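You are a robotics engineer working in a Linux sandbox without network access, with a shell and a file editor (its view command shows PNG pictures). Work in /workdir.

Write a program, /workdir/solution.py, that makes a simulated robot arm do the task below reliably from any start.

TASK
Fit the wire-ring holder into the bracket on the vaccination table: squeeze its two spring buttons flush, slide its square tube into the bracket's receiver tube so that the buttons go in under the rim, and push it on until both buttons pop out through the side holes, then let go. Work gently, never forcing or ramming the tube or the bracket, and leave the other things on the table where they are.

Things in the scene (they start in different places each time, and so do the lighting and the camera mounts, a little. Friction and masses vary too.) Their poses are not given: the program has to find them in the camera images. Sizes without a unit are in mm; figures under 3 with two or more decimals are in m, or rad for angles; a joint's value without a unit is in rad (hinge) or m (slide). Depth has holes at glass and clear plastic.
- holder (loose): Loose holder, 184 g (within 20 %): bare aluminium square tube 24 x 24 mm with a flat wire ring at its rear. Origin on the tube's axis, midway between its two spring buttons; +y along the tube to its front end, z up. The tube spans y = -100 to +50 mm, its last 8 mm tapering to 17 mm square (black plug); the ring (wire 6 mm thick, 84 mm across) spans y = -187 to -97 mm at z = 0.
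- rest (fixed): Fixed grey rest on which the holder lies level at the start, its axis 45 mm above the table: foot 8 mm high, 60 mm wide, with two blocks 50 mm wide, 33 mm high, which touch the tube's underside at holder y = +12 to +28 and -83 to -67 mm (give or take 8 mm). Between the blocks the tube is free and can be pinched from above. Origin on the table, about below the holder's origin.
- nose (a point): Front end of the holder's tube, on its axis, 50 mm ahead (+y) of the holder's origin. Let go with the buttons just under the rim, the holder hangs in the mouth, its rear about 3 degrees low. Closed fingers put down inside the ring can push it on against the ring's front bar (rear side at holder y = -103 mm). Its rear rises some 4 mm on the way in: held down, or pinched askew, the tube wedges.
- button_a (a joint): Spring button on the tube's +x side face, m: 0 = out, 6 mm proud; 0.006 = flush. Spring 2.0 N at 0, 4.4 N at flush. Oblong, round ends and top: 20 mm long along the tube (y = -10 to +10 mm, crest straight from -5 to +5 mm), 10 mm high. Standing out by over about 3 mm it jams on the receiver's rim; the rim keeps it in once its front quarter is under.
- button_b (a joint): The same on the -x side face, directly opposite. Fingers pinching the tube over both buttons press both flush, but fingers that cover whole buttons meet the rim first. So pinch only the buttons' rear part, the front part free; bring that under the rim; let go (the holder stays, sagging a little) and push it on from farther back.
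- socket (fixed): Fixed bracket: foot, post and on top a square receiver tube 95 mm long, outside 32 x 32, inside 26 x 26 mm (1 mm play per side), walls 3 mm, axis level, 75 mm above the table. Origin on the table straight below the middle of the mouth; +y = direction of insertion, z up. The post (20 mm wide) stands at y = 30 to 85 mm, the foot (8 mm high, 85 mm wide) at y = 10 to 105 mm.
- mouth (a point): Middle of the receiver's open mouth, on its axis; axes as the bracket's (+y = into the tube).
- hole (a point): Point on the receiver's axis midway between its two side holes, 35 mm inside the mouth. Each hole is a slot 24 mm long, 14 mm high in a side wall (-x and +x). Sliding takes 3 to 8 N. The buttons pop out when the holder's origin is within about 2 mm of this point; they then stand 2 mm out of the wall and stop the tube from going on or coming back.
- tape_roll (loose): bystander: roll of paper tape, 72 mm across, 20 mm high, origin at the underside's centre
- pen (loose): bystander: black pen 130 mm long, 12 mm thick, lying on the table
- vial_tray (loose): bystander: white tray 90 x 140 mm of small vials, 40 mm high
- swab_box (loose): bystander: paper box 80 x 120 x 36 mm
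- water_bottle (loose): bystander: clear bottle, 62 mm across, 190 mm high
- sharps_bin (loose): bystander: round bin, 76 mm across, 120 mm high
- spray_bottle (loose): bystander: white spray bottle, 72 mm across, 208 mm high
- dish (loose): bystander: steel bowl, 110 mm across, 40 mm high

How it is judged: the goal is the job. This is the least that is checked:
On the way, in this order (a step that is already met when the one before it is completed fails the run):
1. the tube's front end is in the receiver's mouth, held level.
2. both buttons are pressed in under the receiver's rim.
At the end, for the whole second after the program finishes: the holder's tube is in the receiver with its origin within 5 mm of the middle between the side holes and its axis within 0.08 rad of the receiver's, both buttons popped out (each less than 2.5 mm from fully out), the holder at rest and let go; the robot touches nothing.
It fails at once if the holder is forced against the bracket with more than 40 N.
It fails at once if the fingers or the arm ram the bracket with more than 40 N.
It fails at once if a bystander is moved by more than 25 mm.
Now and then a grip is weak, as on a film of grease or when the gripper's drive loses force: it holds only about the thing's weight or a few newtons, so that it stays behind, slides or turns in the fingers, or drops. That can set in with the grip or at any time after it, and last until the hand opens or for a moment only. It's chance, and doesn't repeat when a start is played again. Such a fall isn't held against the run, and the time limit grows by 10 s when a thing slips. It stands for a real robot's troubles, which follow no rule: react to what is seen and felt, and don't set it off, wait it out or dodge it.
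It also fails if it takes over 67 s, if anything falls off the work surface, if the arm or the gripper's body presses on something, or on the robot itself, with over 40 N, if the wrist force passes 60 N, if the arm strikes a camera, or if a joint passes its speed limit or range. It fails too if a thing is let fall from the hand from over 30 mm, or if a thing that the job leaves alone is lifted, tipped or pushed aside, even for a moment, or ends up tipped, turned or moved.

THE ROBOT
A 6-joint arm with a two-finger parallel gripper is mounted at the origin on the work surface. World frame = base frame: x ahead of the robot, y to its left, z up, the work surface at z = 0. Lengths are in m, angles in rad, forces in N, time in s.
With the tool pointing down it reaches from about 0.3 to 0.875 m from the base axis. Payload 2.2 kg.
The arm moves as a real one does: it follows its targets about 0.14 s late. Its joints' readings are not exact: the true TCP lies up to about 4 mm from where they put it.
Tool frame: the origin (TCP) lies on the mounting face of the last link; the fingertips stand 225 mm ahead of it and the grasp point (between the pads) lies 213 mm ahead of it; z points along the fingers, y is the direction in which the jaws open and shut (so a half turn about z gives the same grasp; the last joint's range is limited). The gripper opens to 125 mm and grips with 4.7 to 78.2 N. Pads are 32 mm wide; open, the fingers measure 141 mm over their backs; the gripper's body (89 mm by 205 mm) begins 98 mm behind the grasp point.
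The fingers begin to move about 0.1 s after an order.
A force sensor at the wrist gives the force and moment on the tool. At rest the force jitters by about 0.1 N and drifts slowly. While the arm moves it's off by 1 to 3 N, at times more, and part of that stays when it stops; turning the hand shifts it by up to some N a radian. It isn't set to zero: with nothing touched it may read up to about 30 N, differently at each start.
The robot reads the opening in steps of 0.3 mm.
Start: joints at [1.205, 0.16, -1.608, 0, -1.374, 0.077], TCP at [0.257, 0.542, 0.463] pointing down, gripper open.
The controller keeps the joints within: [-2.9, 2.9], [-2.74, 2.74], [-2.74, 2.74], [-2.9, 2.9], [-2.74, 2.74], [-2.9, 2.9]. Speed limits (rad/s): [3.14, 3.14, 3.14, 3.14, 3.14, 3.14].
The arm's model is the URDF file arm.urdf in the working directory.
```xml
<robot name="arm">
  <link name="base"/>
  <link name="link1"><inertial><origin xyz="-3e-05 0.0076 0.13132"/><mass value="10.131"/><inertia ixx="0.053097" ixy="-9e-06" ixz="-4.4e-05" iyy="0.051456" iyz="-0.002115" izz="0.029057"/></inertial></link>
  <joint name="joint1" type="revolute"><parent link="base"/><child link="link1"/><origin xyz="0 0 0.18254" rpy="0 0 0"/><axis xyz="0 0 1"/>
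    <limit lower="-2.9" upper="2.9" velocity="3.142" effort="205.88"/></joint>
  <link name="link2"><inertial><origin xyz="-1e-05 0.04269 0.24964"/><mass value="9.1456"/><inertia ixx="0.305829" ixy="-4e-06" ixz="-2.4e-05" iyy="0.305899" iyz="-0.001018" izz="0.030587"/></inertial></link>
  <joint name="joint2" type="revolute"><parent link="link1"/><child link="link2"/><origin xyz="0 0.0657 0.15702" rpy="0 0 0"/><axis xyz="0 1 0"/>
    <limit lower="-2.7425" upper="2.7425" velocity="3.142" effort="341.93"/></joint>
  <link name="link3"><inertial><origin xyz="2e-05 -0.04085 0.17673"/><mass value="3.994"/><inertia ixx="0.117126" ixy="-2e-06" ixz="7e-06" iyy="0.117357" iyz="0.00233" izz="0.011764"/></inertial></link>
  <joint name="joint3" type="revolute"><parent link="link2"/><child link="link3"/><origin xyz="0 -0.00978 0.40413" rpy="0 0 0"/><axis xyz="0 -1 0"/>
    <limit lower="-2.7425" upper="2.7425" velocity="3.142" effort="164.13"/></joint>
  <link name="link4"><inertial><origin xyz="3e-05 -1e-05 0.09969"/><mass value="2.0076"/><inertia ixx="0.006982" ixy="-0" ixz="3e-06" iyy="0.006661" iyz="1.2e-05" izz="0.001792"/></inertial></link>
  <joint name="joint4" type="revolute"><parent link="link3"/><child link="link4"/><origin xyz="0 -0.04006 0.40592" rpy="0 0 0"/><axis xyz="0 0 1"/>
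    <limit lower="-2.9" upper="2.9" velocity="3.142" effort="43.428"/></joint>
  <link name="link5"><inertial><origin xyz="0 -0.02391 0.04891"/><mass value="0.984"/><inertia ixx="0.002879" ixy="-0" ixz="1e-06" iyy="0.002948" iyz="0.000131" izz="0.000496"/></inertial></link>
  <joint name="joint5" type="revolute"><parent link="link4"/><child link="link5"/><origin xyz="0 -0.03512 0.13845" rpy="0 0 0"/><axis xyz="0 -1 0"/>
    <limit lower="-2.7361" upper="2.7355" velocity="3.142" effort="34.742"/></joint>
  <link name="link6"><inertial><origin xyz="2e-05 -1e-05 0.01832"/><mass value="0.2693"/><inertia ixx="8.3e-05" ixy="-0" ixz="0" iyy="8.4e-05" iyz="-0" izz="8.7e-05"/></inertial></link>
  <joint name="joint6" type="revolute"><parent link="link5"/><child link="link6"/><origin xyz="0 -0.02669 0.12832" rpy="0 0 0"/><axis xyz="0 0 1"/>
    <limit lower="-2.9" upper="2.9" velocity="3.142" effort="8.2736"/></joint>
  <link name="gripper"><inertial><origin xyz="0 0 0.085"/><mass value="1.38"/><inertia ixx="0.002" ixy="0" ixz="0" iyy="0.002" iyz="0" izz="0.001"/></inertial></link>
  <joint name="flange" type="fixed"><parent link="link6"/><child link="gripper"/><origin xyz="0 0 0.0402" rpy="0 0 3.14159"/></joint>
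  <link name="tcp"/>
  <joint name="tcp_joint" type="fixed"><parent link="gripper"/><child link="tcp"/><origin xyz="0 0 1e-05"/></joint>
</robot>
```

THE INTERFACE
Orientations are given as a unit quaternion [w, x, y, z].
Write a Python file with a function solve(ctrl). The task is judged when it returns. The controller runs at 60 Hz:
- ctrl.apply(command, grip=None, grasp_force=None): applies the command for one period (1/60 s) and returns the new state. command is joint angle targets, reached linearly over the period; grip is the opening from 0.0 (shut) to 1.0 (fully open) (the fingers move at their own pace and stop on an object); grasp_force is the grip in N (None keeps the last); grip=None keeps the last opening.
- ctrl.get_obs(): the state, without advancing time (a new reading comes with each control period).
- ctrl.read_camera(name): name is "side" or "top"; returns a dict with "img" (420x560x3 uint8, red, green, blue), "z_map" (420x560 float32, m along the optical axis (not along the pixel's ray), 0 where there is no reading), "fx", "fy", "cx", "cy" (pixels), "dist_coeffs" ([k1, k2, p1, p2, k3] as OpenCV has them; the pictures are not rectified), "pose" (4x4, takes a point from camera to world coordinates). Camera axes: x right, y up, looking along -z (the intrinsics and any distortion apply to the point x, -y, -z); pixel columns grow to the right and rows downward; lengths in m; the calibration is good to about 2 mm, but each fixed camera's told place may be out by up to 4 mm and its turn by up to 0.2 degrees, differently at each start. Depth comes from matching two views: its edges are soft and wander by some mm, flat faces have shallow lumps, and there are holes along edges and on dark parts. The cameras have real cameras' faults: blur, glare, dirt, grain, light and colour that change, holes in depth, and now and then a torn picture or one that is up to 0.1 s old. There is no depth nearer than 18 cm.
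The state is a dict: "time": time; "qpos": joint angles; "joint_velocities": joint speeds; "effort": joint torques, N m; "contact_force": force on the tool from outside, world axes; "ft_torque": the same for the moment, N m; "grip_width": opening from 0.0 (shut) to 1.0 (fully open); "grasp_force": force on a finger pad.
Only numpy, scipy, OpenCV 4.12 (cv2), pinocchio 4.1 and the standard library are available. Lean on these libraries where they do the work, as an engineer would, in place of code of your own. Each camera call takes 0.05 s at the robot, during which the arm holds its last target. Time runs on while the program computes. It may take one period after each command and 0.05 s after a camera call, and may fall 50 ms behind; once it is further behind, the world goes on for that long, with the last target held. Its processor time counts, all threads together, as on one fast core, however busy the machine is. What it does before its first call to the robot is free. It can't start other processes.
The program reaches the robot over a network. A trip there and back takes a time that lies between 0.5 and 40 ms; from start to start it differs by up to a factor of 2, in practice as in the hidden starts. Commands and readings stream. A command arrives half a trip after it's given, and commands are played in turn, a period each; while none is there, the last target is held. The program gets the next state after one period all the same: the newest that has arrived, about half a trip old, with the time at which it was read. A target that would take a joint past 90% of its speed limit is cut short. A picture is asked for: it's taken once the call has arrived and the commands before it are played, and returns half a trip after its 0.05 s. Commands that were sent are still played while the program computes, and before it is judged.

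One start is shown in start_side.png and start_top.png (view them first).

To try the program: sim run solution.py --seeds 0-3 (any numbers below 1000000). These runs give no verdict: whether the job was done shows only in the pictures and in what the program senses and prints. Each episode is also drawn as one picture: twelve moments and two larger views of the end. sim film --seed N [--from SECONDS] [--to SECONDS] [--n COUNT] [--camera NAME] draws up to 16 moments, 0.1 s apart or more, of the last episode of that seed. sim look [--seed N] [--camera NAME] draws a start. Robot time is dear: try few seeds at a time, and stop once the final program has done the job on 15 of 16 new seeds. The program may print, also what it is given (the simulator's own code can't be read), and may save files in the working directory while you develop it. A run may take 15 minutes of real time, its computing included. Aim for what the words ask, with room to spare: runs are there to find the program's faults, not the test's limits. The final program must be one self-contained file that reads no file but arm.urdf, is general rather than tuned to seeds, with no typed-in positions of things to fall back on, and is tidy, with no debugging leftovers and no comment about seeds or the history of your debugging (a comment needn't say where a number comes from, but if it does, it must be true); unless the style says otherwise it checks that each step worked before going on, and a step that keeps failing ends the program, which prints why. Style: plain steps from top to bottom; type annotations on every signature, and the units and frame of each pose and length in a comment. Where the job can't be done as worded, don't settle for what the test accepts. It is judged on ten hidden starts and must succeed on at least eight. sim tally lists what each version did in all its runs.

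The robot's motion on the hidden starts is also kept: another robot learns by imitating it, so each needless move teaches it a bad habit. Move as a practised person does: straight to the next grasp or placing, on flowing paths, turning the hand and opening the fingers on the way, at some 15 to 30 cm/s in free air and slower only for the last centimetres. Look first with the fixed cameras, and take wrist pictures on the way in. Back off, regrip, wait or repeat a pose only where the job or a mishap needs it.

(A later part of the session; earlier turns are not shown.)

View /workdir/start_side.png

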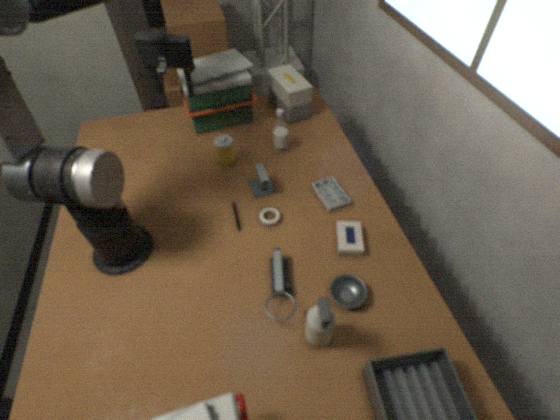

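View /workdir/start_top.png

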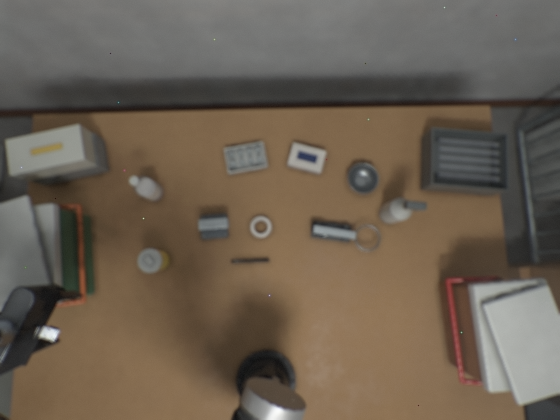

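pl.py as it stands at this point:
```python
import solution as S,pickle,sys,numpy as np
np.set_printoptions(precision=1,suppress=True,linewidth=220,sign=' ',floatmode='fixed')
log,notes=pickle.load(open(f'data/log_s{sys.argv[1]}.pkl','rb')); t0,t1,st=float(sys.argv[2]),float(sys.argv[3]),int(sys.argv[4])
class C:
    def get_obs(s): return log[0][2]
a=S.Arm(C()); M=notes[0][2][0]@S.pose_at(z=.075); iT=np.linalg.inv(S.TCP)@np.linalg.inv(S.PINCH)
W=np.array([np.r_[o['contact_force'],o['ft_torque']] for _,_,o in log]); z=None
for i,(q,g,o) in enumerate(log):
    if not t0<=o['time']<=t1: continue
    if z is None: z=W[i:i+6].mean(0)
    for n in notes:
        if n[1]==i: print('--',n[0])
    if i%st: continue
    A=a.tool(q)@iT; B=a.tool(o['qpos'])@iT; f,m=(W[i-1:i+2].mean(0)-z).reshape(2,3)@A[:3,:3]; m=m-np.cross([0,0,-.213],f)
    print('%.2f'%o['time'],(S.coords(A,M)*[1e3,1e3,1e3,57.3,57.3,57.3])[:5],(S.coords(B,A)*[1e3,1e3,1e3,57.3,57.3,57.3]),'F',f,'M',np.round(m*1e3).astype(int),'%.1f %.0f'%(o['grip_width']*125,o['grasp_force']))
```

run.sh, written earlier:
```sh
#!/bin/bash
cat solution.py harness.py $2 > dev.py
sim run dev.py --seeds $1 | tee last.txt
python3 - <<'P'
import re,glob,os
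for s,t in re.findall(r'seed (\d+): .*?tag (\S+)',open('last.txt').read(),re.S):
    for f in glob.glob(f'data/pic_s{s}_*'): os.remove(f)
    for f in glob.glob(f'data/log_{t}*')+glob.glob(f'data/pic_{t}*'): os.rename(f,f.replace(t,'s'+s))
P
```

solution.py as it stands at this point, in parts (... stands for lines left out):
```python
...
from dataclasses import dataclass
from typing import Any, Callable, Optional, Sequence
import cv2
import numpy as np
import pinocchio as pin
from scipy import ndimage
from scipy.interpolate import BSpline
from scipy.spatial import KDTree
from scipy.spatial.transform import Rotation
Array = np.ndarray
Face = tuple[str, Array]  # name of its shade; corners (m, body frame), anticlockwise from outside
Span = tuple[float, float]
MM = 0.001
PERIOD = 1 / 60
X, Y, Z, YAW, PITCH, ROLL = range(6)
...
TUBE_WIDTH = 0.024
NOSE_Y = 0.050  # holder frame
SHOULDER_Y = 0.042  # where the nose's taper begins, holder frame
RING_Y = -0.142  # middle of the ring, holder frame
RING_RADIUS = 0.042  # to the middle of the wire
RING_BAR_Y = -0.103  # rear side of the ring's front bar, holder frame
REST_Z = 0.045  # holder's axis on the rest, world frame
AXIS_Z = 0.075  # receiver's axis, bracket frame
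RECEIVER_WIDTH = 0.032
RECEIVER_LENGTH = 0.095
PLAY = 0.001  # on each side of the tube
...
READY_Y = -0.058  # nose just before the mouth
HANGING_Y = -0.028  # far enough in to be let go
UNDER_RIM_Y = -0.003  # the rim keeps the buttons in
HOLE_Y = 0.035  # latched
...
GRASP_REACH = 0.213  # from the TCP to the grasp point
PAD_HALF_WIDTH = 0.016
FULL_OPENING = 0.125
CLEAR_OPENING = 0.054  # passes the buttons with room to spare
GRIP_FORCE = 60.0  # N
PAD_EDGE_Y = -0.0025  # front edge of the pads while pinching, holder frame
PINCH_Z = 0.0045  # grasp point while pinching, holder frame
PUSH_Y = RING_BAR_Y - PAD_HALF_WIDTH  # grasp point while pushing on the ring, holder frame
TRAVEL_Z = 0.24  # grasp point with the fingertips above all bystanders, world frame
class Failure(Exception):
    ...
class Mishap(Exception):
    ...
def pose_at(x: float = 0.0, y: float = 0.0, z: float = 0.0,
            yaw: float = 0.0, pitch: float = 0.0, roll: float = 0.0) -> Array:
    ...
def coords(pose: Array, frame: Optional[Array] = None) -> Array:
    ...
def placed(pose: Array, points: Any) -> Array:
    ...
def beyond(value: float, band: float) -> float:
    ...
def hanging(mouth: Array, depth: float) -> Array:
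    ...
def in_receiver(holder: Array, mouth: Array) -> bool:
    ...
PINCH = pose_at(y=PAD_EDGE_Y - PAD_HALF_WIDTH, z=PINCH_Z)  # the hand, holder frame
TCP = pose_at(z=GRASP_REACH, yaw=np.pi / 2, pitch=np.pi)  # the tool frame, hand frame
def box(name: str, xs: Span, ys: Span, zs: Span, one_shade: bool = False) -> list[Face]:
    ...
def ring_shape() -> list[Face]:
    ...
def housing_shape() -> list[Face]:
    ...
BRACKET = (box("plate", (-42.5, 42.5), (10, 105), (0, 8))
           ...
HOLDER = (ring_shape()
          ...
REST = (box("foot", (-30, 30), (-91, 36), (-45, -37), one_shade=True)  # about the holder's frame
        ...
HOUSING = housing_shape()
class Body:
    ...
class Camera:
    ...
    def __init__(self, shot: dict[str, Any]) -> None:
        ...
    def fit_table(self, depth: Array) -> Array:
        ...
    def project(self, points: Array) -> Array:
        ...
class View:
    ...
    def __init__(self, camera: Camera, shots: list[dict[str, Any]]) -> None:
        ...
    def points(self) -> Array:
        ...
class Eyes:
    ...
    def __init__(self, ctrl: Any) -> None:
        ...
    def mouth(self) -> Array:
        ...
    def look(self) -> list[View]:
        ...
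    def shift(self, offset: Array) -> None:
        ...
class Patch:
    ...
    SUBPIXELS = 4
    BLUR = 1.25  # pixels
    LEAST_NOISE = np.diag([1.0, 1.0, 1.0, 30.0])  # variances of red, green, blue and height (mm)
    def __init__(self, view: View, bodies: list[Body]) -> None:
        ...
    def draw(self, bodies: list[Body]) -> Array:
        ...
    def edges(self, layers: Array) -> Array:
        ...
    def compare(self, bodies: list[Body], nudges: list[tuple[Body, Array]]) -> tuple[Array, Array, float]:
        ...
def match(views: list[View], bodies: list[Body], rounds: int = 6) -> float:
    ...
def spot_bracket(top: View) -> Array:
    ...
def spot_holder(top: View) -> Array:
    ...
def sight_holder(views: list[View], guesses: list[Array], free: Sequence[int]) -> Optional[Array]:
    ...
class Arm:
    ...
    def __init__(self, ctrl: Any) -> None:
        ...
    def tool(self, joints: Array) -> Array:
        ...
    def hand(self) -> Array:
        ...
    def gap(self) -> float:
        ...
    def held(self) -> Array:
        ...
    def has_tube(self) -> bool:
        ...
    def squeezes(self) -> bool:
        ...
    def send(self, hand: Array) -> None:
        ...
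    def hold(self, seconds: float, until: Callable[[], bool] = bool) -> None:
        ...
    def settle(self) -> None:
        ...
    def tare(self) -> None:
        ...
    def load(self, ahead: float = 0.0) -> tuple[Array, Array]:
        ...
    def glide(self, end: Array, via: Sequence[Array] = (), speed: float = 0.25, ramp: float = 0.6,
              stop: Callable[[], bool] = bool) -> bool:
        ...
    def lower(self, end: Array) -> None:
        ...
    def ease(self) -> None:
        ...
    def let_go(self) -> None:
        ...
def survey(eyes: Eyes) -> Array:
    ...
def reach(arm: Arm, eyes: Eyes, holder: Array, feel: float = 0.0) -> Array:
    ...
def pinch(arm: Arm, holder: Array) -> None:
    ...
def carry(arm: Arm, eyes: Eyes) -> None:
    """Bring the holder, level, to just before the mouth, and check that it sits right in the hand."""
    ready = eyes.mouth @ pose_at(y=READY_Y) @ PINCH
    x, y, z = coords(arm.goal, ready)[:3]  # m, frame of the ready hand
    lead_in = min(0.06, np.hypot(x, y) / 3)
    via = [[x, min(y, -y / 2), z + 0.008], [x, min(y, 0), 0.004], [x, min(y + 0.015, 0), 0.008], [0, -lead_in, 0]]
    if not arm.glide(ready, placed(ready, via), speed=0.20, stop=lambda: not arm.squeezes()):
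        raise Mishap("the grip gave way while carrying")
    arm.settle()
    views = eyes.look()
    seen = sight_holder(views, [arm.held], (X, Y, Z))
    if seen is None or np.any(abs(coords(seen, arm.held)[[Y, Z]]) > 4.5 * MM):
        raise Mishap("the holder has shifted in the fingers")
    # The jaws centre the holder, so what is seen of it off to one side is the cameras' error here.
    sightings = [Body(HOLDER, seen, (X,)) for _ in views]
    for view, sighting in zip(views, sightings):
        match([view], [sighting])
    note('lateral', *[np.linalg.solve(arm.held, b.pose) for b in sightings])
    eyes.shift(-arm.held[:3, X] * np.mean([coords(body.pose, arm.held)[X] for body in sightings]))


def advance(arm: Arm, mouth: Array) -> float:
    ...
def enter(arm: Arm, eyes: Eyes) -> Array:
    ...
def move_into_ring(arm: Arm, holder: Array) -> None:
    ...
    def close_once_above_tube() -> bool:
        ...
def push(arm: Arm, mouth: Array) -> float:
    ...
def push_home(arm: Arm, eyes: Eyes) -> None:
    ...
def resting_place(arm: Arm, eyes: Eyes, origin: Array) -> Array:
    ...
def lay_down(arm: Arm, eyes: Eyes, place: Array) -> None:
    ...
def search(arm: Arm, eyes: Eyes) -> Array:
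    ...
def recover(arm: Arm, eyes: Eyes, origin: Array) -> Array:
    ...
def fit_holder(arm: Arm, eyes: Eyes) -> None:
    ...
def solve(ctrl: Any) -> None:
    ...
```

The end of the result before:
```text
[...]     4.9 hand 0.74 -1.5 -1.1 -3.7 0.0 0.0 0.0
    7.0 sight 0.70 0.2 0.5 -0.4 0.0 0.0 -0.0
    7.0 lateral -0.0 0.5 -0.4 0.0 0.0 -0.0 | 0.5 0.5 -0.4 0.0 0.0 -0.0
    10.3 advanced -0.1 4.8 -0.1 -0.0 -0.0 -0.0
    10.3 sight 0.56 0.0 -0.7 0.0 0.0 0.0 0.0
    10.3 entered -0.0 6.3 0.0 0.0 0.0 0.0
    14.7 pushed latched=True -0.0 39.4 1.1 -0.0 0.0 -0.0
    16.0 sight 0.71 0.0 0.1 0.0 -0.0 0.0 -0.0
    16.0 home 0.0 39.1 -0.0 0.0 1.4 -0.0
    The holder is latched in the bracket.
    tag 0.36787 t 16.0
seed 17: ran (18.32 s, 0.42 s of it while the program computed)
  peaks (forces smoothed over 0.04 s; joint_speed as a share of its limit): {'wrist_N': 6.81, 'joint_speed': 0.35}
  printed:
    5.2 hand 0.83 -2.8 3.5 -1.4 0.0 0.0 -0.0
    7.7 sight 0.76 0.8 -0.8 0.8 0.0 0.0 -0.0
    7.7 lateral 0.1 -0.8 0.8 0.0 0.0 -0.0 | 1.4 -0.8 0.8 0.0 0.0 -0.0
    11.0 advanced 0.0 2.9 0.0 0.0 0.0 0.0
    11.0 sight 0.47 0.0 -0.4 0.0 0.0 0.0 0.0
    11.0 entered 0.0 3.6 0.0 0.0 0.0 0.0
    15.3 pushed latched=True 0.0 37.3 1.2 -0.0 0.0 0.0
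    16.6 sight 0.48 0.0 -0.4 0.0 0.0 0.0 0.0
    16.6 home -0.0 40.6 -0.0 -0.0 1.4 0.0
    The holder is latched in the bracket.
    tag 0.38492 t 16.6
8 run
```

```bash
cd /workdir; sed -i 's/\[\[Y, Z\]\]) > 4.5 \* MM/[[Y, Z]]) > [4.5 * MM, 6 * MM]/' solution.py
cat > fault.tpl <<'E'
_F=dict(t0=None,done=False)
def FAULT(s,g,f):
    if _F['done']: return g,f
    if _F['t0'] is None:
        if g==0: _F['t0']=s.t
        return g,f
    if g>0: _F['done']=True; return g,f
    dt=s.t-_F['t0']-WHEN
    if 0<dt<DUR: return (0.3,f) if 'KIND'=='drop' else (g,4.7)
    return g,f
_fit=fit_holder
def fit_holder(arm,eyes):
    _fit(arm,eyes)
    x,y,z,yaw,_,_=coords(arm.goal)
    arm.glide(pose_at(*placed(pose_at(yaw=0.7),[x,y,TRAVEL_Z]),yaw),[[x,y,TRAVEL_Z]]*2); arm.hold(.3)
    V=eyes.look()
    for vs,fr in (([V[0]],(X,Y,YAW)),(V,(X,Y,Z,YAW,PITCH))):
        b=Body(BRACKET,eyes.bracket,(X,Y)); h=Body(ring_shape()+box("tube",(-12,12),(-100,-36),(-12,12)),hanging(eyes.mouth,.037),fr)
        match(vs,[b,h],12); note('CHECK',np.linalg.solve(eyes.mouth,h.pose),np.linalg.solve(b.pose@pose_at(z=AXIS_Z),h.pose))
E
cat > fr.sh <<'E'
sed "s/WHEN/$2/;s/DUR/$3/;s/KIND/$4/" fault.tpl > fault.py; echo "=== fault $*"; ./run.sh $1 fault.py | grep -v -e lateral -e ' sight' -e '^1 run' -e printed
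E
bash fr.sh 20 1.2 99 weak; bash fr.sh 21 3.0 99 weak; bash fr.sh 22 1.5 0.15 drop; bash fr.sh 23 3.9 99 weak; python3 pl.py 11 5.5 8 4
```

```text
=== fault 20 1.2 99 weak
seed 20: ran (26.46 s, 0.62 s of it while the program computed)
  peaks (forces smoothed over 0.04 s; joint_speed as a share of its limit): {'wrist_N': 9.99, 'joint_speed': 0.38}
    0.0 survey 520.8 129.2 0.0 1.3 0.0 0.0 | 513.7 -204.0 45.0 18.5 0.0 0.0 | -2.5 -4.9 0.0 -1.7 0.0 0.0 | 0.2 -0.3 0.0 -0.0 0.0 0.0
    5.4 hand 0.88 1.2 -1.2 -0.5 0.0 0.0 0.0
    Taking a fresh grip: the grip gave way while carrying.
    6.8 mishap 515.7 -106.6 79.3 12.5 0.0 0.0
    6.8 place 415.7 -196.6 12.0 12.5 0.0 0.0
    9.2 shown 0.53 
    9.2 recovered 414.2 -190.0 12.0 12.5 0.0 0.0
    12.7 shown 0.70 
    16.0 advanced 0.0 3.2 0.0 0.0 0.0 0.0
    16.0 shown 0.75 
    16.0 entered 0.0 2.7 0.0 -0.0 0.0 0.0
    20.3 pushed latched=True 0.0 37.8 1.4 -0.0 0.0 0.0
    21.6 shown 0.88 
    21.6 home -0.0 39.5 -0.0 -0.0 1.4 -0.0
    24.6 CHECK 0.9 37.3 -0.1 -0.4 1.5 0.0 | 0.1 36.1 -0.1 -0.4 1.5 0.0
    24.6 CHECK 0.6 37.4 2.3 -0.3 1.7 0.0 | -0.1 37.2 2.3 -0.3 1.7 0.0
    The holder is latched in the bracket.
    tag 0.37861 t 24.6
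seed 20 drawn, picture: /workdir/pics/film_25_20.png
=== fault 21 3.0 99 weak
seed 21: stopped at 21.53 s: the force at the wrist passed 60 N (21.53 s, 0.36 s of it while the program computed)
  peaks (forces smoothed over 0.04 s; joint_speed as a share of its limit): {'wrist_N': 62.17, 'joint_speed': 0.3}
    0.0 survey 582.0 149.5 0.0 -17.3 0.0 0.0 | 544.8 -105.8 45.0 -14.3 0.0 0.0 | -5.9 -9.7 0.0 -0.5 0.0 0.0 | -5.0 -7.3 0.0 -0.4 0.0 0.0
    4.8 hand 0.55 5.8 7.0 -3.1 -0.0 0.0 -0.0
    7.3 shown 0.84 
    10.8 advanced 0.2 -4.3 0.2 -0.0 -0.8 -0.0
    10.8 shown 0.00 
    Taking a fresh grip: the buttons are not under the rim.
    10.8 mishap 572.8 140.3 75.2 -17.4 -0.8 -0.0
    11.3 shown 0.00 
    13.5 spot 563.1 100.6 8.9 -22.0 -1.6 -0.0
    13.5 search 563.5 98.2 6.4 -22.9 -1.5 0.7
    18.6 hand 0.62 -0.8 -0.4 -0.8 0.0 0.0 -0.0
    18.6 recovered 564.5 98.2 6.4 -22.9 -1.5 0.0
    20.6 shown 0.00 
    Taking a fresh grip: the holder has shifted in the fingers.
    20.6 mishap 557.7 89.1 75.0 -17.4 0.0 0.0
    20.6 place 564.5 98.2 6.4 -22.9 -1.5 0.0
    tag 0.40586 t 21.5
seed 21 drawn, picture: /workdir/pics/film_26_21.png
=== fault 22 1.5 0.15 drop
seed 22: ran (33.09 s, 0.96 s of it while the program computed)
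  peaks (forces smoothed over 0.04 s; joint_speed as a share of its limit): {'wrist_N': 12.39, 'joint_speed': 0.36}
    0.0 survey 528.5 107.6 0.0 6.0 0.0 0.0 | 507.6 -111.5 45.0 10.6 0.0 0.0 | 1.0 2.9 0.0 0.6 0.0 0.0 | 2.7 1.0 0.0 0.2 0.0 0.0
    5.0 hand 0.69 -1.0 0.8 -2.8 -0.0 0.0 0.0
    Taking a fresh grip: the grip gave way while carrying.
    6.8 mishap 536.2 43.9 75.0 6.0 0.0 0.0
    6.8 place 636.2 -66.1 12.0 6.0 0.0 0.0
    8.8 spot 534.5 50.6 29.6 -2.0 -0.0 0.0
    8.8 search 532.7 51.6 28.8 -0.8 -2.4 3.3
    13.8 hand 0.60 0.8 -0.3 -0.6 -0.0 0.0 -0.0
    13.8 recovered 531.9 51.9 28.8 -0.8 -2.4 0.0
    15.5 shown 0.87 
    16.9 advanced 0.0 -50.0 0.0 -0.0 -0.0 -0.0
    The nose has met the rim: aiming beside that spot.
    18.6 advanced -0.0 -50.4 -0.0 -0.0 -0.0 -0.0
    The nose has met the rim: aiming beside that spot.
    22.3 advanced -0.9 2.4 -0.0 0.0 0.0 -0.0
    22.3 shown 0.77 
    22.3 entered 0.0 1.1 0.0 -0.0 0.0 0.0
    26.6 pushed latched=True -0.0 37.1 1.4 -0.0 0.0 -0.0
    27.9 shown 0.91 
    27.9 home 0.0 38.9 -0.0 0.0 1.4 0.0
    30.9 CHECK -1.1 37.4 -0.1 0.6 1.5 -0.0 | -2.9 38.3 -0.1 0.6 1.5 -0.0
    30.9 CHECK -0.4 37.9 -2.5 -0.2 -0.4 0.0 | -1.2 38.6 -2.5 -0.2 -0.4 0.0
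    The holder is latched in the bracket.
    tag 0.37591 t 30.9
seed 22 drawn, picture: /workdir/pics/film_27_22.png
=== fault 23 3.9 99 weak
seed 23: ran (21.45 s, 0.64 s of it while the program computed)
  peaks (forces smoothed over 0.04 s; joint_speed as a share of its limit): {'wrist_N': 7.58, 'joint_speed': 0.27}
    0.0 survey 568.0 145.2 0.0 -15.4 0.0 0.0 | 539.6 -126.6 45.0 -12.2 0.0 0.0 | -4.9 -1.6 0.0 0.6 0.0 0.0 | -4.5 -0.7 0.0 -0.2 0.0 0.0
    4.9 hand 0.59 4.1 1.4 -3.4 0.0 0.0 -0.0
    7.4 shown 0.71 
    10.7 advanced -1.2 4.5 -0.0 -0.0 0.0 0.0
    10.7 shown 0.65 
    10.7 entered -0.0 4.4 0.0 0.0 0.0 0.0
    15.0 pushed latched=True 0.0 38.9 1.3 -0.0 0.0 0.0
    16.4 shown 0.80 
    16.4 home 0.0 39.9 -0.0 0.0 1.4 0.0
    19.4 CHECK 0.4 37.5 -0.1 0.1 1.5 -0.0 | -1.2 36.5 -0.1 0.1 1.5 -0.0
    19.4 CHECK 0.5 37.5 -1.8 -0.0 -0.5 0.0 | -1.0 37.3 -1.8 -0.0 -0.5 0.0
    The holder is latched in the bracket.
    tag 0.38670 t 19.4
seed 23 drawn, picture: /workdir/pics/film_28_23.png
5.52 [  75.1 -241.8  -25.6    4.5    0.0] [-0.3  0.2 -4.7  0.0  0.0  0.0] F [ 0.0  0.0  0.3] M [-7 -1  0] 23.9 60
5.58 [  75.1 -241.7  -20.0    4.5    0.0] [-1.0 -0.0 -9.5 -0.0  0.0  0.1] F [-0.2 -0.2 -0.4] M [ 37 -20  -2] 23.9 60
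5.65 [  75.1 -241.2  -11.7    4.5    0.0] [ -1.6  -0.6 -15.1  -0.0   0.0   0.2] F [-0.4  0.1 -1.2] M [-28 -51  -4] 23.9 60
5.72 [  75.1 -239.1   -1.1    4.5    0.0] [ -1.7  -2.7 -20.1   0.0   0.0   0.2] F [-0.5 -1.0 -1.0] M [211 -90   2] 23.9 60
5.78 [  72.3 -229.7    5.2    4.3    0.0] [  0.9 -12.3 -17.9   0.1  -0.0   0.2] F [-0.4 -1.9 -0.9] M [306 -47   1] 23.9 60
5.85 [  66.3 -218.0    5.8    4.1    0.0] [  7.4 -21.8  -8.5   0.1  -0.0  -0.0] F [ 0.5 -3.7  1.5] M [445  98  -3] 23.9 34
-- mishap
-- place
5.92 [  64.7 -215.2    5.8    4.0    0.0] [  9.6 -16.0  -0.8   0.0   0.0  -0.4] F [ 1.6 -0.7  2.5] M [  1 215  -1] 23.9 11
5.98 [  65.0 -216.0    5.7    4.0    0.0] [ 6.5 -4.7  2.6  0.1  0.1 -0.5] F [-0.4  2.5  1.4] M [-203  -43    5] 23.9 60
6.05 [  66.2 -218.8    5.5    4.0    0.0] [ 2.3  2.5  2.7  0.2  0.1 -0.3] F [-0.5  1.1  0.8] M [-65 -33  -3] 23.9 60
6.12 [  68.3 -224.3    4.3    4.1    0.0] [-1.5  8.5  2.5  0.1  0.1 -0.1] F [-1.0  0.7  0.2] M [-46 -93  -5] 23.9 60
6.18 [  71.2 -231.7    1.1    4.2    0.0] [-3.6 14.1  5.1  0.0  0.1 -0.1] F [-0.3  1.6  1.2] M [-160  -48   -4] 23.9 60
6.25 [  73.6 -238.0   -4.8    4.4    0.0] [-5.3 15.3  9.0 -0.1  0.0  0.1] F [-0.7  0.6  1.0] M [-46 -38  -3] 23.9 60
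6.32 [  74.8 -241.1  -11.5    4.5    0.0] [-4.5 11.2 11.8 -0.2  0.0  0.1] F [-0.3 -0.5  0.4] M [88  4 -5] 23.9 60
6.38 [  75.1 -241.8  -15.9    4.5    0.0] [-2.0  5.3 11.0 -0.2 -0.0  0.0] F [ 0.6 -1.5  0.8] M [183  54  -2] 23.9 60
6.45 [  75.1 -241.8  -17.7    4.5    0.0] [-1.5  1.3  6.5 -0.2 -0.0  0.1] F [-0.3 -1.1 -0.8] M [124 -72   0] 23.9 60
6.52 [  75.1 -241.8  -18.0    4.5    0.0] [-1.4 -0.1  2.4 -0.2 -0.0  0.2] F [-0.9 -0.5 -1.1] M [  45 -120   -4] 23.9 60
6.58 [  75.1 -241.8  -18.0    4.5    0.0] [ 0.0 -0.3  1.0 -0.1 -0.0  0.1] F [-0.1 -0.1  0.2] M [ -5 -39  -4] 23.9 60
6.65 [  75.1 -241.8  -18.0    4.5    0.0] [ 0.6 -0.2  0.7 -0.0 -0.0 -0.0] F [-0.3  0.4  0.4] M [-79 -59   2] 23.9 60
6.72 [  75.1 -241.8  -18.0    4.5    0.0] [ 0.8 -0.2  0.7 -0.0 -0.0 -0.0] F [-0.1  0.1  0.5] M [-31 -30  -2] 23.9 60
6.78 [  75.1 -241.8  -18.0    4.5    0.0] [ 0.6 -0.2  0.4 -0.0 -0.0 -0.0] F [-0.3  0.2  0.2] M [-34 -46  -1] 23.9 60
6.85 [  75.1 -241.8  -18.0    4.5    0.0] [ 0.3 -0.3  0.2 -0.0 -0.0 -0.0] F [-0.4  0.2  0.3] M [-54 -66   4] 23.9 60
6.92 [  75.1 -241.8  -18.0    4.5    0.0] [ 0.2 -0.2  0.2 -0.0 -0.0 -0.0] F [-0.2  0.2  0.3] M [-43 -17   3] 23.9 60
6.98 [  75.1 -241.8  -18.7    4.5    0.0] [ 0.2 -0.3  0.8 -0.0 -0.0 -0.0] F [-0.1  0.2  0.3] M [-55  -2  -3] 23.9 60
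7.05 [  75.1 -241.8  -19.9    4.5    0.0] [ 0.2 -0.2  1.9 -0.0 -0.0 -0.0] F [-0.4  0.3  0.4] M [-72 -54  -6] 23.9 60
7.12 [  75.1 -241.8  -21.2    4.5    0.0] [ 0.5 -0.2  3.0 -0.0 -0.0 -0.1] F [-0.4  0.1  0.7] M [-28 -61  -1] 23.9 60
7.18 [  75.1 -241.8  -22.5    4.5    0.0] [ 0.7 -0.2  3.4 -0.0 -0.0 -0.1] F [-0.3  0.0  0.7] M [ -1 -81   1] 23.9 60
7.25 [  75.1 -241.8  -23.8    4.5    0.0] [ 0.3 -0.2  3.2 -0.0 -0.0 -0.1] F [-0.2  0.3  0.4] M [-64  -7  -3] 23.9 60
7.32 [  75.1 -241.8  -25.1    4.5    0.0] [ 0.0 -0.3  2.9 -0.0 -0.0 -0.0] F [-0.4 -0.1  1.0] M [ 28 -54   1] 23.9 60
7.38 [  75.1 -241.8  -24.5    4.5    0.0] [ 0.2 -0.2  1.6 -0.1 -0.0  0.0] F [-1.8  1.5  7.5] M [-371  148 -116] 23.9 60
7.45 [  75.1 -241.8  -22.9    4.5    0.0] [ 0.2 -0.1 -0.3 -0.1 -0.0  0.0] F [-3.0  2.8 13.4] M [-631  226 -192] 23.9 60
7.52 [  75.1 -241.8  -22.9    4.5    0.0] [ 0.2 -0.1 -0.2 -0.1 -0.0  0.0] F [-3.3  1.6  9.3] M [-368   32 -148] 23.9 60
7.58 [  75.1 -241.8  -22.9    4.5    0.0] [ 0.0 -0.3 -1.1 -0.0 -0.0  0.0] F [-0.1 -0.1  0.6] M [  32 -100    6] 31.3 3
-- shown 0.50
-- sight 0.64
-- recovered
```

```bash
cd /workdir; cat > sh.py <<'E'
import pickle,sys,glob,cv2,numpy as np
from solution import *
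s=sys.argv[1]; log,notes=pickle.load(open(f'data/log_s{s}.pkl','rb')); c=placed(notes[0][2][0],[0,-float(sys.argv[2]),.05]); cols=[]
for k in map(int,sys.argv[3:]):
    P=pickle.load(open(f'data/pic_s{s}_{k}.pkl','rb')); col=[]
    for n in('top','side'):
        sh=[p for m,_,p in P if m==n]; v=View(Camera(sh[0]),sh); u,w=v.camera.project(c).astype(int); sl=np.s_[w-55:w+55,u-55:u+55]
        col.append(cv2.resize(v.colour[sl][...,::-1],(385,385),interpolation=cv2.INTER_CUBIC))
        col.append(cv2.resize(cv2.applyColorMap(np.clip((np.nan_to_num(v.height[sl])+.01)/.12*255,0,255).astype(np.uint8),cv2.COLORMAP_TURBO),(385,385),interpolation=0))
    cols.append(np.vstack(col))
cv2.imwrite('pics/a.png',np.hstack(cols))
E
python3 sh.py 21 .08 3 5 6 7; python3 pl.py 21 7.8 11.5 8;  python3 pl.py 21 17.5 22 6
```

View /workdir/pics/a.png

```text
7.83 [ -5.8 -64.4  -0.0  -0.0   0.0] [ 0.4 -0.9  0.0 -0.0  0.0 -0.0] F [ 0.0  0.0 -0.0] M [-9  9  0] 23.9 60
7.97 [ -6.1 -61.8  -0.0  -0.0   0.0] [ 0.2 -2.6 -0.0 -0.0 -0.0  0.0] F [-0.3 -0.0 -0.3] M [-14 -58  -2] 23.9 60
8.10 [ -6.2 -59.1  -0.0  -0.0   0.0] [ 0.1 -2.8  0.0 -0.0  0.0  0.0] F [-0.4 -0.1 -0.4] M [ 17 -91 -11] 23.9 60
8.23 [ -6.3 -56.5  -0.0  -0.0   0.0] [ 0.1 -2.7  0.0  0.0  0.0 -0.0] F [-0.0  0.1 -0.1] M [-46 -26 -13] 24.2 5
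8.37 [ -6.3 -53.8  -0.0  -0.0   0.0] [-0.2 -3.6 -0.1  0.0 -0.1  0.0] F [ 0.2 -2.9  0.1] M [-125  -80  -15] 24.5 5
8.50 [ -6.3 -51.5   0.0  -0.0  -0.0] [-0.3 -5.4 -0.4  0.0 -0.3  0.1] F [ 0.5 -7.7  0.8] M [-308 -131  -25] 24.5 5
8.63 [ -6.3 -49.8   0.1  -0.0  -0.1] [-0.4 -4.8 -0.5  0.0 -0.2  0.1] F [ 0.4 -6.9  0.5] M [-290  -95  -16] 24.5 5
8.77 [ -6.3 -48.1   0.1  -0.0  -0.1] [-0.4 -4.9 -0.5  0.0 -0.3  0.1] F [ 0.4 -7.1  0.3] M [-299 -127  -18] 24.5 5
8.90 [ -6.3 -46.1   0.1  -0.0  -0.2] [-0.4 -5.2 -0.5  0.0 -0.3  0.1] F [ 0.4 -7.2  0.9] M [-279 -119  -19] 24.5 5
9.03 [ -6.3 -43.3   0.1  -0.0  -0.2] [-0.4 -6.0 -0.5  0.0 -0.3  0.1] F [ 0.3 -7.3  0.8] M [-324 -132  -29] 24.5 5
9.17 [ -6.3 -39.8   0.2  -0.0  -0.3] [-0.4 -7.0 -0.5 -0.0 -0.3  0.1] F [ 0.6 -7.0  1.0] M [-437  -83  -18] 24.5 5
9.30 [ -6.3 -35.9   0.2  -0.0  -0.4] [-0.4 -7.6 -0.6 -0.0 -0.2  0.1] F [ 0.7 -7.7  1.0] M [-309  -88  -15] 24.5 5
9.43 [ -6.3 -32.3   0.2  -0.0  -0.5] [-0.4 -7.4 -0.6  0.0 -0.3  0.1] F [ 0.8 -7.6  0.7] M [-309  -92  -15] 24.5 5
9.57 [ -6.3 -28.6   0.3  -0.0  -0.5] [-0.4 -7.3 -0.7  0.0 -0.3  0.1] F [ 0.7 -7.5  0.9] M [-338 -130  -28] 24.5 5
9.70 [ -6.2 -25.0   0.3  -0.0  -0.6] [-0.5 -7.4 -0.7  0.0 -0.3  0.1] F [ 1.0 -7.3  0.8] M [-380  -66  -18] 24.5 5
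9.83 [ -6.2 -21.2   0.3  -0.0  -0.7] [-0.5 -7.5 -0.8  0.0 -0.3  0.1] F [ 0.8 -7.6  0.2] M [-304 -125  -24] 24.5 5
9.97 [ -6.2 -17.6   0.2  -0.0  -0.7] [-0.5 -7.4 -0.8  0.0 -0.3  0.1] F [ 1.2 -7.7  0.2] M [-265  -28  -11] 24.5 5
10.10 [ -6.1 -14.2   0.2  -0.0  -0.8] [-0.5 -7.1 -0.8  0.0 -0.3  0.1] F [ 0.9 -7.3  0.7] M [-310 -102   -9] 24.5 5
10.23 [ -6.1 -11.8   0.2  -0.0  -0.8] [-0.4 -5.9 -0.8  0.0 -0.3  0.1] F [ 0.9 -7.2  0.4] M [-177 -129    0] 24.2 5
10.37 [-6.1 -9.6  0.2  0.0 -0.8] [-0.4 -3.0 -0.3  0.0 -0.1  0.1] F [ 0.2 -0.8 -0.5] M [-258  -44  -54] 23.9 6
10.50 [-6.1 -7.9  0.1 -0.0 -0.8] [-0.4 -4.0 -0.6  0.0 -0.2  0.1] F [ 0.4 -7.0  0.2] M [-124  -99  -16] 23.9 5
10.63 [-6.1 -6.8  0.1 -0.0 -0.8] [-0.4 -3.8 -0.6  0.0 -0.3  0.1] F [ 0.7 -7.3  0.8] M [-257  -64   -1] 23.9 5
-- advanced
-- shown 0.00
-- mishap
11.12 [ -6.1 -11.6   0.2  -0.0  -0.8] [-0.5  1.3  0.1  0.1  0.0  0.0] F [-0.4 -3.0  0.2] M [-124  -63  -12] 23.9 60
11.26 [ -6.1 -11.6   0.2  -0.0  -0.8] [ 0.4  1.4  0.5  0.1  0.1 -0.1] F [-0.3 -0.1  1.6] M [  7 -59  -6] 28.2 0
17.52 [ -2.3 -54.2 -56.6  -5.6  -1.5] [-0.1  0.3  2.8  0.0 -0.0 -0.0] F [ 0.0 -0.0  0.0] M [ 3  9  3] 53.9 0
17.62 [ -2.3 -54.3 -58.6  -5.6  -1.5] [-0.2  0.3  2.8  0.0 -0.0 -0.0] F [-0.2 -0.1  0.1] M [ 22 -44   1] 53.9 0
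17.72 [ -2.3 -54.3 -60.6  -5.6  -1.5] [-0.2  0.3  2.8  0.0  0.0 -0.0] F [ 0.1  0.1  0.1] M [-17  25  -1] 53.9 0
17.82 [ -2.3 -54.4 -62.6  -5.6  -1.5] [-0.2  0.4  2.9  0.0  0.0 -0.0] F [-0.5 -0.2  0.2] M [  44 -102   -1] 53.9 0
17.92 [ -2.4 -54.4 -64.6  -5.6  -1.5] [-0.2  0.4  2.9  0.0  0.0 -0.0] F [-0.3 -0.4 -0.1] M [103 -71   2] 53.9 0
18.02 [ -2.4 -54.5 -66.6  -5.6  -1.5] [-0.3  0.4  2.9  0.1  0.0 -0.0] F [ 0.3 -0.1  0.3] M [ 17  65  12] 53.9 0
18.12 [ -2.4 -54.5 -68.4  -5.6  -1.5] [-0.2  0.3  2.6  0.0  0.0 -0.0] F [-0.2 -0.3  0.1] M [ 59 -36   8] 53.9 0
18.22 [ -2.4 -54.5 -68.6  -5.6  -1.5] [-0.2  0.1  0.9  0.0 -0.0  0.0] F [-0.2 -0.1 -0.0] M [ 22 -51  14] 53.9 0
-- hand 0.62
-- recovered
18.68 [ -2.2 -54.5 -68.6  -5.6  -1.5] [-0.3 -0.1  0.2  0.0 -0.0  0.0] F [-1.3 -0.4  2.3] M [ 108  100   26] 53.9 1
18.77 [ -1.5 -54.2 -68.6  -5.6  -1.5] [-0.9 -0.4  0.1  0.0 -0.0  0.0] F [-1.5 -0.5  3.9] M [ 147  190   35] 53.9 2
18.88 [ -1.5 -54.2 -68.6  -5.6  -1.5] [-0.9 -0.4  0.0  0.0 -0.0  0.1] F [-2.5 -0.3  8.8] M [ 188  346   48] 53.9 4
18.98 [ -1.5 -54.2 -68.6  -5.6  -1.5] [-1.0 -0.4  0.0  0.0 -0.0  0.1] F [-3.5 -0.4  9.8] M [ 181  311   66] 39.0 5
19.07 [ -1.5 -54.2 -68.6  -5.6  -1.5] [-0.9 -0.4  0.0 -0.0 -0.0  0.1] F [-2.9 -0.4  9.3] M [ 175  258   28] 23.9 64
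19.18 [ -1.5 -54.3 -68.5  -5.6  -1.5] [-0.9 -0.3 -0.0 -0.0 -0.0  0.1] F [-2.8 -0.4  9.1] M [ 165  243   28] 23.9 64
19.27 [ -1.5 -55.9 -67.6  -5.6  -1.5] [-1.0  1.3 -0.9 -0.0 -0.0  0.1] F [-2.9 -0.3  9.2] M [ 161  265   25] 23.9 64
19.38 [ -1.5 -60.5 -63.3  -5.6  -1.5] [-1.4  6.0 -5.0 -0.0  0.0  0.1] F [-4.0  2.8  5.9] M [ 73 244  -4] 23.9 62
19.48 [ -1.7 -65.6 -51.9  -5.1  -1.4] [ -0.6   8.2 -15.1  -0.6   0.0  -0.0] F [-0.3  4.2 -5.3] M [609 122 -11] 23.9 60
19.57 [ -2.2 -67.5 -34.4  -3.3  -0.9] [ -1.8   7.7 -25.0  -2.3  -0.2   0.2] F [-3.9 10.2 -8.7] M [1293  144 -338] 23.9 60
19.68 [ -2.9 -66.7 -15.5  -1.1  -0.3] [ -3.2   3.7 -29.1  -3.6  -0.4   0.5] F [-6.1  8.3 -5.9] M [1248  545 -946] 23.9 60
19.77 [ -3.3 -65.5  -0.1  -0.1  -0.0] [ -6.4  -1.4 -27.7  -2.8  -0.5   0.8] F [-7.2  3.5 -5.2] M [  975   650 -1101] 23.9 60
19.88 [ -4.5 -67.1   2.8  -0.0   0.0] [ -5.2  -0.4 -14.4  -1.5  -0.3   0.7] F [-5.2  1.5 -5.4] M [ 806  649 -889] 23.9 60
19.98 [ -5.2 -65.6   0.0  -0.0   0.0] [ 1.7  0.0  0.8 -0.2  0.1 -0.2] F [ 2.0  3.9  1.4] M [-189  267  -26] 23.9 62
20.07 [ -5.2 -65.0   0.0  -0.0   0.0] [ 1.8 -1.1  1.3  0.1  0.0 -0.2] F [ 0.7  4.3  3.6] M [-720 -250  239] 23.9 61
20.18 [ -5.2 -65.0   0.0  -0.0   0.0] [ 2.1 -1.1  1.2  0.0  0.0 -0.2] F [ 1.1  3.5  4.9] M [-645 -111  165] 23.9 61
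20.27 [ -5.2 -65.0   0.0  -0.0   0.0] [ 1.7 -1.0  0.5  0.1 -0.0 -0.2] F [ 1.4  3.1  4.3] M [-638 -246  286] 23.9 61
20.38 [ -5.2 -65.0   0.0  -0.0   0.0] [ 1.5 -0.9  0.4  0.1 -0.0 -0.2] F [ 1.7  2.7  4.6] M [-719 -296  339] 23.9 62
20.48 [ -5.2 -65.0   0.0  -0.0   0.0] [ 1.4 -0.9  0.3  0.1 -0.1 -0.2] F [ 2.3  2.0  4.2] M [-711 -331  417] 23.9 62
20.57 [ -5.2 -65.0   0.0  -0.0   0.0] [-0.0 -0.4 -0.2 -0.1 -0.0  0.0] F [ 0.8  1.7  0.5] M [-142   12   95] 23.9 62
-- shown 0.00
-- mishap
-- place
21.03 [ -5.1 -64.4  -0.1  -0.0   0.0] [-2.8 -0.9 -1.6 -0.3 -0.0  0.4] F [-0.6  0.9 -2.0] M [ 91  23 -74] 23.9 62
21.13 [ -4.6 -61.3  -3.3  -0.0  -0.0] [-3.5 -4.0  1.6 -0.3 -0.1  0.4] F [-0.4  0.4 -1.6] M [ 31  30 -69] 23.9 62
21.23 [ -3.7 -57.5 -13.7  -0.8  -0.2] [-4.0 -6.6 10.0  0.6  0.1  0.4] F [-0.3 -0.7 -0.9] M [ 23  15   1] 23.9 62
21.33 [ -2.5 -55.3 -28.2  -3.1  -0.9] [-2.0 -4.7 18.0  2.4  0.7  0.0] F [ 0.1 -1.0 -0.1] M [ 58  23  36] 23.9 63
21.43 [ -1.7 -54.4 -42.5  -5.2  -1.4] [-4.0 -4.3 19.0  2.9  0.6  0.3] F [-5.8  0.5 20.5] M [-203 -276  262] 23.9 61
```

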